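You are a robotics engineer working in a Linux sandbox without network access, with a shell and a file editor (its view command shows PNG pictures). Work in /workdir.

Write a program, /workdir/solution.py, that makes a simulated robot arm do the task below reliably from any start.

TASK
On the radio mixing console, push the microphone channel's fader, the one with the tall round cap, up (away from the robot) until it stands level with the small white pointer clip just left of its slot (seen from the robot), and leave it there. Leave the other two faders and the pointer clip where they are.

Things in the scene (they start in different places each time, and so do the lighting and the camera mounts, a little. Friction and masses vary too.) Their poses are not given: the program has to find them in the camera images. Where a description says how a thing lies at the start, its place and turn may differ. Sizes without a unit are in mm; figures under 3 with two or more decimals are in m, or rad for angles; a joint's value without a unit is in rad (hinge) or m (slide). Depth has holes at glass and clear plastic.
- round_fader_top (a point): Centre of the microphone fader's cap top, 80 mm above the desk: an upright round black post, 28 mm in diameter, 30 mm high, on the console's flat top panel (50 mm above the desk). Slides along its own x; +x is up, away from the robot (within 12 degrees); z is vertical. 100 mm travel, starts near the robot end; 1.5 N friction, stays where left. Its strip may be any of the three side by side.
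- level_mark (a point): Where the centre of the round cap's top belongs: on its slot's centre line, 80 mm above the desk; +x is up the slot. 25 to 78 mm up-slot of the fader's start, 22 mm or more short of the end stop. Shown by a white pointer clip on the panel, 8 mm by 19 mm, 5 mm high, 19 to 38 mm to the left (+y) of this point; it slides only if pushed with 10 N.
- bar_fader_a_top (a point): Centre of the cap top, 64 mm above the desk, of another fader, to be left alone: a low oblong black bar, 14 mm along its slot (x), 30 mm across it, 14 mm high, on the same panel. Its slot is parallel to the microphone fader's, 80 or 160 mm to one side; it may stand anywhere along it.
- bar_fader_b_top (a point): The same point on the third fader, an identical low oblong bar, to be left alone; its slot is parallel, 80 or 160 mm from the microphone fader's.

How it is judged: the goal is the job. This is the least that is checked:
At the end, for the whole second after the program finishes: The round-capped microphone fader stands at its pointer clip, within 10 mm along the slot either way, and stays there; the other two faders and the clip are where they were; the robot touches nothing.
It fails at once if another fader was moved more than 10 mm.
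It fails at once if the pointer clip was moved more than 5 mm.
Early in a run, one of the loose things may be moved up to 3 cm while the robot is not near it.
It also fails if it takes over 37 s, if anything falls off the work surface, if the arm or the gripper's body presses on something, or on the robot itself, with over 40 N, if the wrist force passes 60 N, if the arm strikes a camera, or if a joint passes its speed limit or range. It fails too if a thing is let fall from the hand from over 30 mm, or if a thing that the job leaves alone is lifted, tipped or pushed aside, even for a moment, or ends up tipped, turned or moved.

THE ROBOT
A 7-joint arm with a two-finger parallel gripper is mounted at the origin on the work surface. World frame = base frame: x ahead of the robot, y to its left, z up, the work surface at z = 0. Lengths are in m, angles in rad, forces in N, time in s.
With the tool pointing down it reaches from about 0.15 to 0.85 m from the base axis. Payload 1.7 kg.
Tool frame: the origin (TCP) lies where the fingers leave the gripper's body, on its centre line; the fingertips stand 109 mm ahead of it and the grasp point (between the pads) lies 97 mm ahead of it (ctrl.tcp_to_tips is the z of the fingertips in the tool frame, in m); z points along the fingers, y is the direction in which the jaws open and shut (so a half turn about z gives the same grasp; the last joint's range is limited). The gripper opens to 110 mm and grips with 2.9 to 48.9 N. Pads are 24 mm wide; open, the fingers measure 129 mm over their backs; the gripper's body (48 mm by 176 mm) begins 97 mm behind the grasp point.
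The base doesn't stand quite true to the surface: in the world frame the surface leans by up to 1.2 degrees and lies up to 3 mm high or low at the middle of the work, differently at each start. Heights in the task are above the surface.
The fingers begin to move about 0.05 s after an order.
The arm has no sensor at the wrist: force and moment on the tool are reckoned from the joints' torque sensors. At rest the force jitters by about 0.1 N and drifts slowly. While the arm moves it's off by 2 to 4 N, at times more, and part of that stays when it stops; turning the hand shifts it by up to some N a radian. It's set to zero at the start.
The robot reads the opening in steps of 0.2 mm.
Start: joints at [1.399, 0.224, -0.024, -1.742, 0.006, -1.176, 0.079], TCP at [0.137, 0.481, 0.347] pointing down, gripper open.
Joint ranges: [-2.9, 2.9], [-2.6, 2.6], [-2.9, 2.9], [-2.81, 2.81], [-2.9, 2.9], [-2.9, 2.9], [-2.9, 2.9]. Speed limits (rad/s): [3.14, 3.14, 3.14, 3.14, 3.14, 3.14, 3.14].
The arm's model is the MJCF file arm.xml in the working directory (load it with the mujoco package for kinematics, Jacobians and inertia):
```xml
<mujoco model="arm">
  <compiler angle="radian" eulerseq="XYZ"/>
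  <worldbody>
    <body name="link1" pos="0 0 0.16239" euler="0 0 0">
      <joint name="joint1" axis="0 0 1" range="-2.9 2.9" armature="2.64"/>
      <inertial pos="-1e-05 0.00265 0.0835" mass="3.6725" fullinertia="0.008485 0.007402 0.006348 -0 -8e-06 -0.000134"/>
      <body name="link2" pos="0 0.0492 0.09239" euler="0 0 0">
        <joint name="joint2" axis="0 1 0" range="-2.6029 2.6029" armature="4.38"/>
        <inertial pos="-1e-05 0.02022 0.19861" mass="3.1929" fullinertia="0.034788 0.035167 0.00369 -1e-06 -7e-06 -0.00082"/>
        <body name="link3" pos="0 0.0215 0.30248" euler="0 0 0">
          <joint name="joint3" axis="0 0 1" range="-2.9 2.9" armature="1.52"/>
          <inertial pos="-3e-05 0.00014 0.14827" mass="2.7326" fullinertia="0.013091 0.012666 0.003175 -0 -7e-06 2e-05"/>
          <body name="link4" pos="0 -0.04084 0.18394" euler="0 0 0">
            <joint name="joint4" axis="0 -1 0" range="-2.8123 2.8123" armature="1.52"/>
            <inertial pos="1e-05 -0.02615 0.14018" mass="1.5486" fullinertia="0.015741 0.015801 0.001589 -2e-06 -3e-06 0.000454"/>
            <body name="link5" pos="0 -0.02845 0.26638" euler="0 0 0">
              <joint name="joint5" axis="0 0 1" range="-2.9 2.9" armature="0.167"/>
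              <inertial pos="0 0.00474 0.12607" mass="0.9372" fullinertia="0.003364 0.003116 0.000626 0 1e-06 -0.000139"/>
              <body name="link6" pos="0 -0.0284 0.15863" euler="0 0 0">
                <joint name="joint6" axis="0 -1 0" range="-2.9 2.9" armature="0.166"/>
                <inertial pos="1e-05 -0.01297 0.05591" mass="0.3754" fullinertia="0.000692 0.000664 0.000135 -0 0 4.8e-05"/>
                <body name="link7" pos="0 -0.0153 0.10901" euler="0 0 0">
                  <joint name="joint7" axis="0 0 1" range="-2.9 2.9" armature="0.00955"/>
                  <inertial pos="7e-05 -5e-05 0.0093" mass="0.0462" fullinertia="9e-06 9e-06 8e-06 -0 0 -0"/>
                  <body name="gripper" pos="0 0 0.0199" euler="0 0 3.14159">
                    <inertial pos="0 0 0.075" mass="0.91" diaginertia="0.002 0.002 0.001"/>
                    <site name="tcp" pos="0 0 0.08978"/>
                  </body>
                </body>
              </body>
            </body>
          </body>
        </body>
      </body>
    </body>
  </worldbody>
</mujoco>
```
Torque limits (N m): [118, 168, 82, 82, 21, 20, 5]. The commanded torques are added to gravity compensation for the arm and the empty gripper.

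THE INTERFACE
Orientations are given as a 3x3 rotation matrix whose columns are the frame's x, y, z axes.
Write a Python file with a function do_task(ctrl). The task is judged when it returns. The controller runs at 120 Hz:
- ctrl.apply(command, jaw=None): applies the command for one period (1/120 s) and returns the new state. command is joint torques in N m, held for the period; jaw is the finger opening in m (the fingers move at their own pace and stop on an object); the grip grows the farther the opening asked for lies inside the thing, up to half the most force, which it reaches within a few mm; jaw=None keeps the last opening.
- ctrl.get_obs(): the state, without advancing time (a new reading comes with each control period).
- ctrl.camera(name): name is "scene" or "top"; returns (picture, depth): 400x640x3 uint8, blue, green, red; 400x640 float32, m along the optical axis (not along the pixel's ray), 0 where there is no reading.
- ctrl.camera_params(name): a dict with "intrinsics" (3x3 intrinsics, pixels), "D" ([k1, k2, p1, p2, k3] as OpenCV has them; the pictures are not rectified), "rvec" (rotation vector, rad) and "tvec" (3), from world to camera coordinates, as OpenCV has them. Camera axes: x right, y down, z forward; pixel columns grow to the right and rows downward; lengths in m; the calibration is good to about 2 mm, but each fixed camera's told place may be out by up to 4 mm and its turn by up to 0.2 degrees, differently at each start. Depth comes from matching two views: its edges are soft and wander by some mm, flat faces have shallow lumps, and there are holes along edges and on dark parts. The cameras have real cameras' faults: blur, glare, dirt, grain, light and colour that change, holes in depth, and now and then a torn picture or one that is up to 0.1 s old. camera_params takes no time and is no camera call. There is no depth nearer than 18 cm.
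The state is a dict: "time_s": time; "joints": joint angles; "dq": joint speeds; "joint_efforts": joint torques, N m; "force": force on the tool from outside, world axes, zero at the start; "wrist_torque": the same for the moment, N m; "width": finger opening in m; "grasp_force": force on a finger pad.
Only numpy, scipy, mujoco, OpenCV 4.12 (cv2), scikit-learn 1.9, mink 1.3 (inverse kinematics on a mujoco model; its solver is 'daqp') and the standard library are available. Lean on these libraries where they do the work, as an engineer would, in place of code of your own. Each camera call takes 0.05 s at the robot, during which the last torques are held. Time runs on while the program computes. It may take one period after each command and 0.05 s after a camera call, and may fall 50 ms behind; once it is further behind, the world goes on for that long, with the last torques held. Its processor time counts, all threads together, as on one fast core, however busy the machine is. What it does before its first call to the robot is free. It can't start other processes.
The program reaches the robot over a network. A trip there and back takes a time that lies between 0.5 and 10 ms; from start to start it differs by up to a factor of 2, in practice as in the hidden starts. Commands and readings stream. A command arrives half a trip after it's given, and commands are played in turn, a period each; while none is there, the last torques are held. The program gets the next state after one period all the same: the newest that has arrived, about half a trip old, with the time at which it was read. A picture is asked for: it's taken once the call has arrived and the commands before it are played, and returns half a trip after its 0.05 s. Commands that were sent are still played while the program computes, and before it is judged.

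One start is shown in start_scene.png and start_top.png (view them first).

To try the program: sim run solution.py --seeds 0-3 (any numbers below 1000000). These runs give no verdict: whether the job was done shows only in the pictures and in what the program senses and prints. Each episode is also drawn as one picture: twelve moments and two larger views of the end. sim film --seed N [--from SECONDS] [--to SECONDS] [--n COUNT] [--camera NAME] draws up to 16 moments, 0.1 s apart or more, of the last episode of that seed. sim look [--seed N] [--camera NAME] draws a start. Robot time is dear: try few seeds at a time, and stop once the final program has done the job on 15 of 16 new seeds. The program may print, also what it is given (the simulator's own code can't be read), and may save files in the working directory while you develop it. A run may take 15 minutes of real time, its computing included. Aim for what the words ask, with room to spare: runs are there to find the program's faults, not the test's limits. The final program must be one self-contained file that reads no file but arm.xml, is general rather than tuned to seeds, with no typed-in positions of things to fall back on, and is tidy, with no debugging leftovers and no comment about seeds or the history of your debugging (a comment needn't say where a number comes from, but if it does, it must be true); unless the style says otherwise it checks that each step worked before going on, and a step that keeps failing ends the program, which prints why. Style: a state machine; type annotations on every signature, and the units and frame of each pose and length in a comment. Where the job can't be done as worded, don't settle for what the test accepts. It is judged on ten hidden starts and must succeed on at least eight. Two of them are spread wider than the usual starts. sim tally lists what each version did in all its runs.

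View /workdir/start_scene.png

View /workdir/start_top.png

```bash
cd /workdir; ls -la; sim --help; nproc; python -V
```

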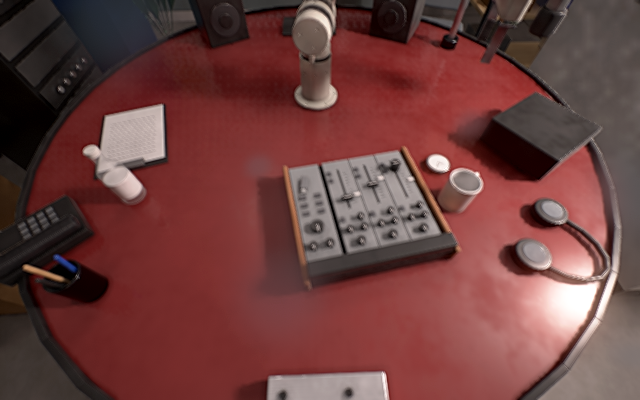

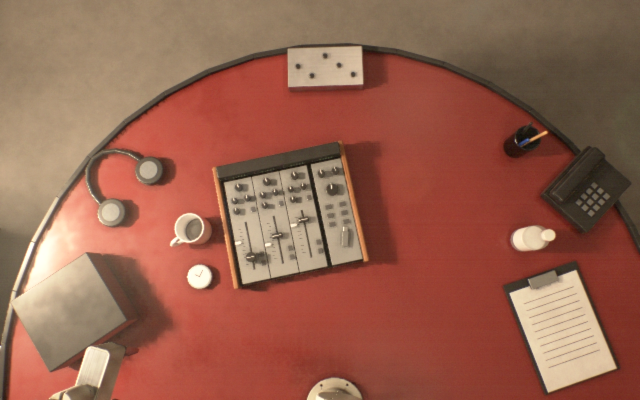

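```text
total 644
drwxr-xr-x  3 agent agent   4096 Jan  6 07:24 .
drwxr-xr-x 23 root  root    4096 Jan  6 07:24 ..
-rw-r--r--  1 agent agent   2395 Jan  1  1970 arm.xml
drwxr-xr-x  2 agent agent   4096 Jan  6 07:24 pics
-rw-r--r--  1 agent agent 297018 Jan  1  1970 start_scene.png
-rw-r--r--  1 agent agent 343391 Jan  1  1970 start_top.png
usage: sim [-h] {run,look,film,tally} ...

positional arguments:
  {run,look,film,tally}

options:
  -h, --help            show this help message and exit
4
Python 3.13.15
```

```bash
cd /workdir; sim run --help; sim look --help; sim film --help; mkdir -p data; cat > grab.py <<'E'
import numpy as np, pickle, time, os
def do_task(ctrl):
    o=ctrl.get_obs(); q0=np.array(o['joints'])
    print(o, ctrl.tcp_to_tips, [a for a in dir(ctrl) if not a.startswith('_')])
    d={'obs':o}
    for n in ('top','scene'):
        d[n+'_p']=ctrl.camera_params(n); d[n]=[]
    for k in range(5):
        for n in ('top','scene'):
            d[n].append(ctrl.camera(n))
    print(d['top_p'],d['scene_p'],ctrl.get_obs()['joints'])
    pickle.dump(d,open('data/g_%d.pkl'%time.time_ns(),'wb'))
E
sim run grab.py --seeds 0-3; ls data pics
```

```text
usage: sim run [-h] [--seeds SEEDS] [--film] program

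positional arguments:
  program

options:
  -h, --help     show this help message and exit
  --seeds SEEDS
  --film
usage: sim look [-h] [--seed SEED] [--camera CAMERA]

options:
  -h, --help       show this help message and exit
  --seed SEED
  --camera CAMERA
usage: sim film [-h] [--seed SEED] [--from START] [--to STOP] [--n N]
                [--camera CAMERA]

options:
  -h, --help       show this help message and exit
  --seed SEED
  --from START
  --to STOP
  --n N
  --camera CAMERA
seed 0: ran (1.81 s)
  peaks (forces smoothed over 0.04 s; joint_speed as a share of its limit): {'wrist_N': 0.04, 'joint_speed': 0.0}
  printed:
    {'time_s': 0.0, 'joints': array([ 1.39869737,  0.22428479, -0.02384378, -1.74297614,  0.00580229,
           -1.17575871,  0.07920604]), 'dq': array([-2.75658638e-03, -1.14275660e-03, -2.27202938e-03, -8.69860199e-05,
            1.29391527e-03,  4.21567847e-03,  4.22444685e-04]), 'joint_efforts': array([-5.20395961e-02, -1.88444062e+01, -7.93812045e-01,  1.03474218e+01,
           -4.78363750e-01,  1.32938131e-03,  3.93570350e-02]), 'force': array([0., 0., 0.]), 'wrist_torque': array([-0.00155031, -0.0010028 , -0.00233191]), 'grasp_force': 0.0, 'width': 0.110292} 0.1087 ['Unreachable', 'apply', 'camera', 'camera_params', 'get_obs', 'tcp_to_tips']
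    {'intrinsics': array([[508.73333333,   0.        , 319.14444444],
           [  0.        , 508.5       , 198.42222222],
           [  0.        ,   0.        ,   1.        ]]), 'D': array([0., 0., 0., 0., 0.]), 'rvec': array([ 2.12689406, -2.14113569,  0.16076633]), 'tvec': array([0.00204114, 0.5583553 , 1.39100867])} {'intrinsics': array([[273.2962963,   0.       , 319.5      ],
           [  0.       , 273.2962963, 199.5      ],
           [  0.       ,   0.       ,   1.       ]]), 'D': array([-0.0058,  0.0002,  0.    ,  0.    ,  0.    ]), 'rvec': array([ 1.92391017,  1.86785988, -0.52063902]), 'tvec': array([-0.03154709, -0.39999861,  1.04056013])} [ 1.39870145  0.22428773 -0.02384351 -1.74297672  0.00580025 -1.17574605
      0.07920756]
seed 1: ran (1.82 s)
  peaks (forces smoothed over 0.04 s; joint_speed as a share of its limit): {'wrist_N': 0.02, 'joint_speed': 0.0}
  printed:
    {'time_s': 0.0, 'joints': array([ 1.39871476,  0.2242737 , -0.02384198, -1.742983  ,  0.00580361,
           -1.17576107,  0.07919852]), 'dq': array([-0.00235621, -0.00012571,  0.0029524 ,  0.00227935,  0.00163908,
            0.00214651,  0.00120088]), 'joint_efforts': array([ -0.35413006, -18.36737937,  -0.8844922 ,  10.48989618,
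            -0.46504869,   0.04977538,   0.0386777 ]), 'force': array([0., 0., 0.]), 'wrist_torque': array([ 0.00230115, -0.00526493,  0.00155768]), 'grasp_force': 0.0, 'width': 0.110292} 0.1087 ['Unreachable', 'apply', 'camera', 'camera_params', 'get_obs', 'tcp_to_tips']
    {'intrinsics': array([[508.73333333,   0.        , 319.14444444],
           [  0.        , 508.5       , 198.42222222],
           [  0.        ,   0.        ,   1.        ]]), 'D': array([0., 0., 0., 0., 0.]), 'rvec': array([ 2.12128864, -2.16455346,  0.1608234 ]), 'tvec': array([0.02338614, 0.55749384, 1.41796296])} {'intrinsics': array([[273.2962963,   0.       , 319.5      ],
           [  0.       , 273.2962963, 199.5      ],
           [  0.       ,   0.       ,   1.       ]]), 'D': array([-0.0058,  0.0002,  0.    ,  0.    ,  0.    ]), 'rvec': array([ 1.96853396,  1.74415307, -0.54635077]), 'tvec': array([-0.08863429, -0.37922745,  1.02767723])} [ 1.39872088  0.22427318 -0.02383978 -1.74297887  0.00580052 -1.17576343
      0.07919864]
seed 2: ran (1.82 s)
  peaks (forces smoothed over 0.04 s; joint_speed as a share of its limit): {'wrist_N': 0.02, 'joint_speed': 0.0}
  printed:
    {'time_s': 0.0, 'joints': array([ 1.39870319,  0.2242917 , -0.02384859, -1.74297554,  0.00579868,
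           -1.17574275,  0.07920101]), 'dq': array([ 0.00168892,  0.00096684,  0.00163706, -0.00208551,  0.00130004,
            0.00074385,  0.0003584 ]), 'joint_efforts': array([ 2.05318403e-02, -1.89385485e+01, -8.09711872e-01,  1.03252469e+01,
           -4.60673052e-01, -2.99470231e-03, -6.83136878e-03]), 'force': array([0., 0., 0.]), 'wrist_torque': array([ 0.00057954,  0.00302348, -0.0016467 ]), 'grasp_force': 0.0, 'width': 0.110292} 0.1087 ['Unreachable', 'apply', 'camera', 'camera_params', 'get_obs', 'tcp_to_tips']
    {'intrinsics': array([[508.73333333,   0.        , 319.14444444],
           [  0.        , 508.5       , 198.42222222],
           [  0.        ,   0.        ,   1.        ]]), 'D': array([0., 0., 0., 0., 0.]), 'rvec': array([ 2.15503148, -2.12178958,  0.18766376]), 'tvec': array([-0.01013249,  0.56052583,  1.41053952])} {'intrinsics': array([[273.2962963,   0.       , 319.5      ],
           [  0.       , 273.2962963, 199.5      ],
           [  0.       ,   0.       ,   1.       ]]), 'D': array([-0.0058,  0.0002,  0.    ,  0.    ,  0.    ]), 'rvec': array([ 1.90123788,  1.89328162, -0.55248679]), 'tvec': array([ 5.87346568e-04, -4.11617676e-01,  1.04255384e+00])} [ 1.39869428  0.22428845 -0.02385092 -1.74297451  0.00580541 -1.17575153
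      0.0792006 ]
seed 3: ran (1.82 s)
  peaks (forces smoothed over 0.04 s; joint_speed as a share of its limit): {'wrist_N': 0.02, 'joint_speed': 0.0}
  printed:
    {'time_s': 0.0, 'joints': array([ 1.39868595,  0.22428588, -0.02386603, -1.74297718,  0.00581067,
           -1.17575062,  0.07920215]), 'dq': array([ 2.59539830e-04,  1.50733178e-03, -5.44381250e-04, -1.44945388e-03,
           -2.72528352e-05, -1.59805633e-03,  1.99005211e-06]), 'joint_efforts': array([  0.36935075, -18.76660708,  -0.56917399,  10.31613681,
            -0.4349279 ,   0.03125611,   0.04760785]), 'force': array([0., 0., 0.]), 'wrist_torque': array([-0.00153152, -0.00212909, -0.00325574]), 'grasp_force': 0.0, 'width': 0.110292} 0.1087 ['Unreachable', 'apply', 'camera', 'camera_params', 'get_obs', 'tcp_to_tips']
    {'intrinsics': array([[508.73333333,   0.        , 319.14444444],
           [  0.        , 508.5       , 198.42222222],
           [  0.        ,   0.        ,   1.        ]]), 'D': array([0., 0., 0., 0., 0.]), 'rvec': array([ 2.1570191 , -2.10917789,  0.15491274]), 'tvec': array([0.01370649, 0.53717487, 1.41278901])} {'intrinsics': array([[273.2962963,   0.       , 319.5      ],
           [  0.       , 273.2962963, 199.5      ],
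           [  0.       ,   0.       ,   1.       ]]), 'D': array([-0.0058,  0.0002,  0.    ,  0.    ,  0.    ]), 'rvec': array([ 1.94577264,  1.86054078, -0.52527989]), 'tvec': array([-0.02565001, -0.41589292,  1.03340109])} [ 1.39868252  0.22428894 -0.0238654  -1.74297832  0.00580418 -1.17574222
      0.0791977 ]
4 run
data:
g_1799220315750807942.pkl
g_1799220316523040493.pkl
g_1799220318298264821.pkl
g_1799220318350512536.pkl

pics:
```

```bash
cd /workdir; rm data/*; sed -i '/print/d' grab.py; for s in 0 1 2 3 4 5 6 7 8 9 10 11; do sim run grab.py --seeds $s | head -1; mv data/g_* data/s$s.pkl; done
cat > view.py <<'E'
import pickle,numpy as np,cv2,sys
def pts(dep,p):
    K=p['intrinsics'];R=cv2.Rodrigues(p['rvec'])[0]
    u,v=np.meshgrid(np.arange(640),np.arange(400))
    n=cv2.undistortPoints(np.stack([u,v],-1).reshape(-1,1,2).astype(float),K,p['D']).reshape(400,640,2)
    P=np.dstack([n*dep[...,None],dep]); return (P-p['tvec'])@R
t=[];
for s in range(12):
    d=pickle.load(open(f'data/s{s}.pkl','rb')); t.append(d['top'][0][0])
cv2.imwrite('all.png',np.vstack([np.hstack(t[i:i+3]) for i in range(0,12,3)]))
for n in('top','scene'):
    p=d[n+'_p'];R=cv2.Rodrigues(p['rvec'])[0];print(-R.T@p['tvec'])
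E
python view.py
```

View /workdir/all.png

```text
seed 0: ran (1.81 s)
seed 1: ran (1.82 s)
seed 2: ran (1.82 s)
seed 3: ran (1.82 s)
seed 4: ran (1.82 s)
seed 5: ran (1.82 s)
seed 6: ran (1.82 s)
seed 7: ran (1.82 s)
seed 8: ran (1.82 s)
seed 9: ran (1.82 s)
seed 10: ran (1.82 s)
seed 11: ran (1.82 s)
[0.3100515  0.01426225 1.48738036]
[0.88123979 0.01872079 0.65416158]
```

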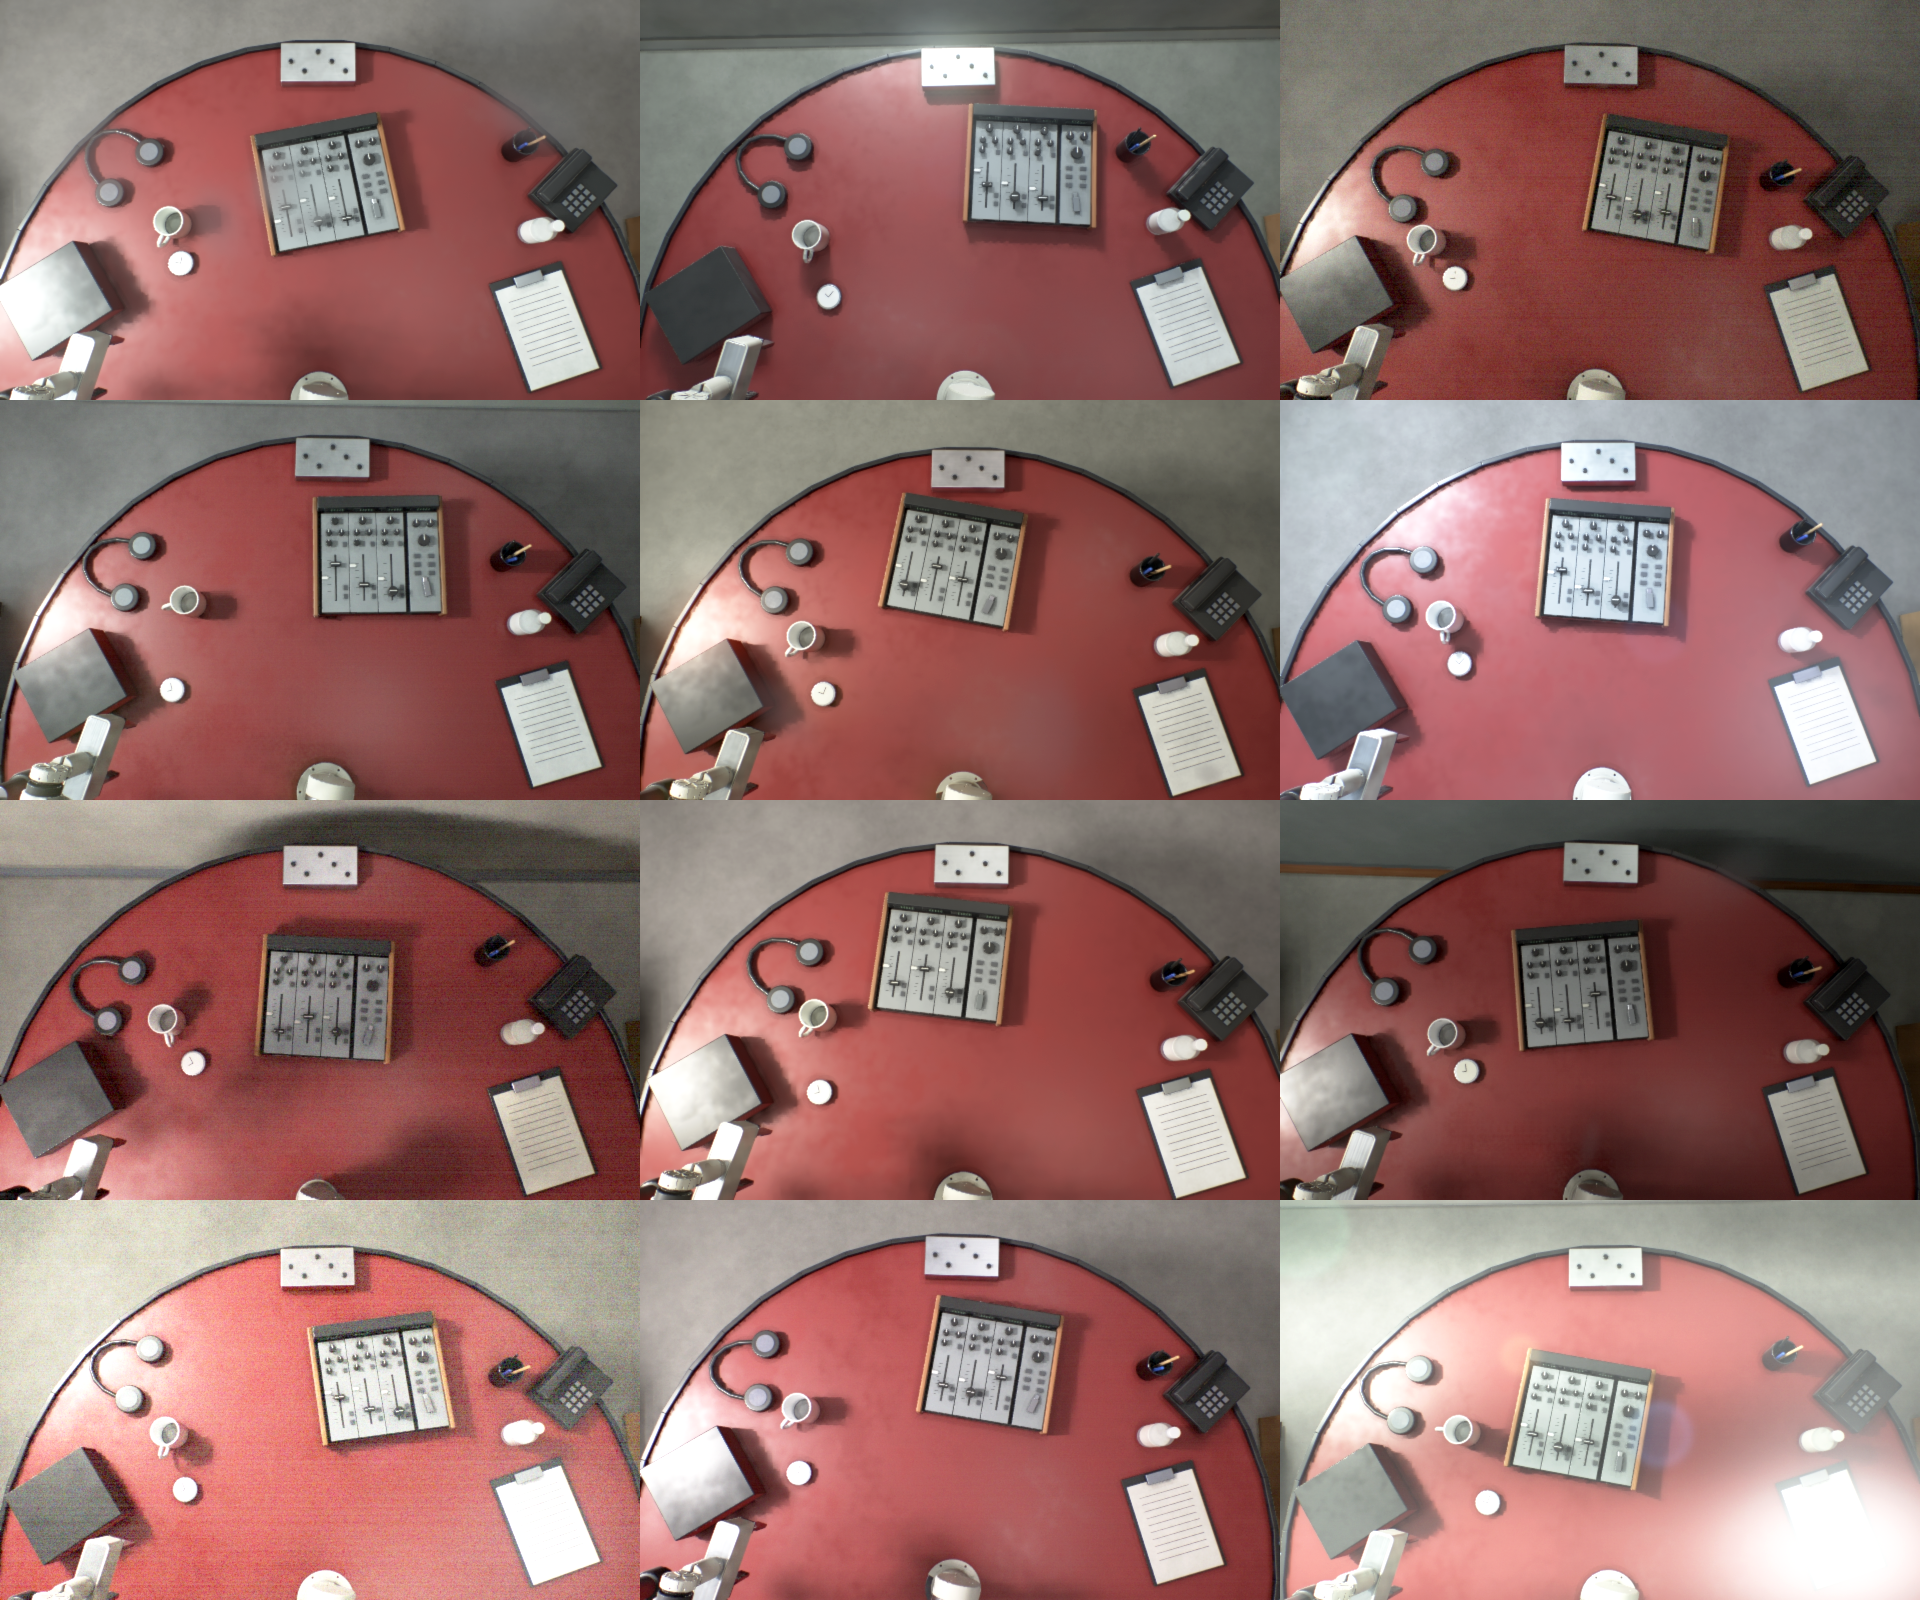

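```bash
cd /workdir; cat > view2.py <<'E'
import pickle,numpy as np,cv2,sys
def pts(dep,p):
    K=p['intrinsics'];R=cv2.Rodrigues(p['rvec'])[0]
    u,v=np.meshgrid(np.arange(640),np.arange(400))
    n=cv2.undistortPoints(np.stack([u,v],-1).reshape(-1,1,2).astype(float),K,p['D']).reshape(400,640,2)
    P=np.dstack([n*dep[...,None],dep]); return (P-p['tvec'])@R
C={0:(330,185),1:(392,165),6:(326,198),9:(380,178),11:(300,218)}
rows=[]
for s in (0,6,9,11):
    d=pickle.load(open(f'data/s{s}.pkl','rb'))
    row=[]
    for n in('top','scene'):
        p=d[n+'_p'];im=np.mean([a for a,b in d[n]],0).astype(np.float32)
        D=np.array([b for a,b in d[n]]);D[D==0]=np.nan;D=np.nanmedian(D,0)
        P=pts(D,p)
        if n=='top': c=np.nanmedian(P[C[s][1]-3:C[s][1]+3,C[s][0]-3:C[s][0]+3].reshape(-1,3),0);print(c)
        g=np.linspace(.24,-.24,480);X,Y=np.meshgrid(g+c[0],g+c[1],indexing='ij')
        uv=cv2.projectPoints(np.stack([X,Y,X*0+.05],-1).reshape(-1,3),p['rvec'],p['tvec'],p['intrinsics'],p['D'])[0].reshape(480,480,2).astype(np.float32)
        row.append(cv2.remap(im,uv,None,cv2.INTER_CUBIC).clip(0,255).astype(np.uint8))
        z=cv2.remap(P[...,2].astype(np.float32),uv,None,cv2.INTER_NEAREST)
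        h=cv2.applyColorMap(np.nan_to_num((z+.01)/.11*255).clip(0,255).astype(np.uint8),cv2.COLORMAP_TURBO);h[np.isnan(z)]=0
        row.append(h)
    rows.append(np.hstack(row))
cv2.imwrite('all.png',np.vstack(rows))
E
python view2.py 2>/dev/null
```

View /workdir/all.png

```text
[ 0.596667   -0.03118659  0.05311238]
[ 0.56414872 -0.02154707  0.05389168]
[ 0.6213556  -0.17003862  0.05020498]
[0.49908043 0.07762583 0.04690224]
```

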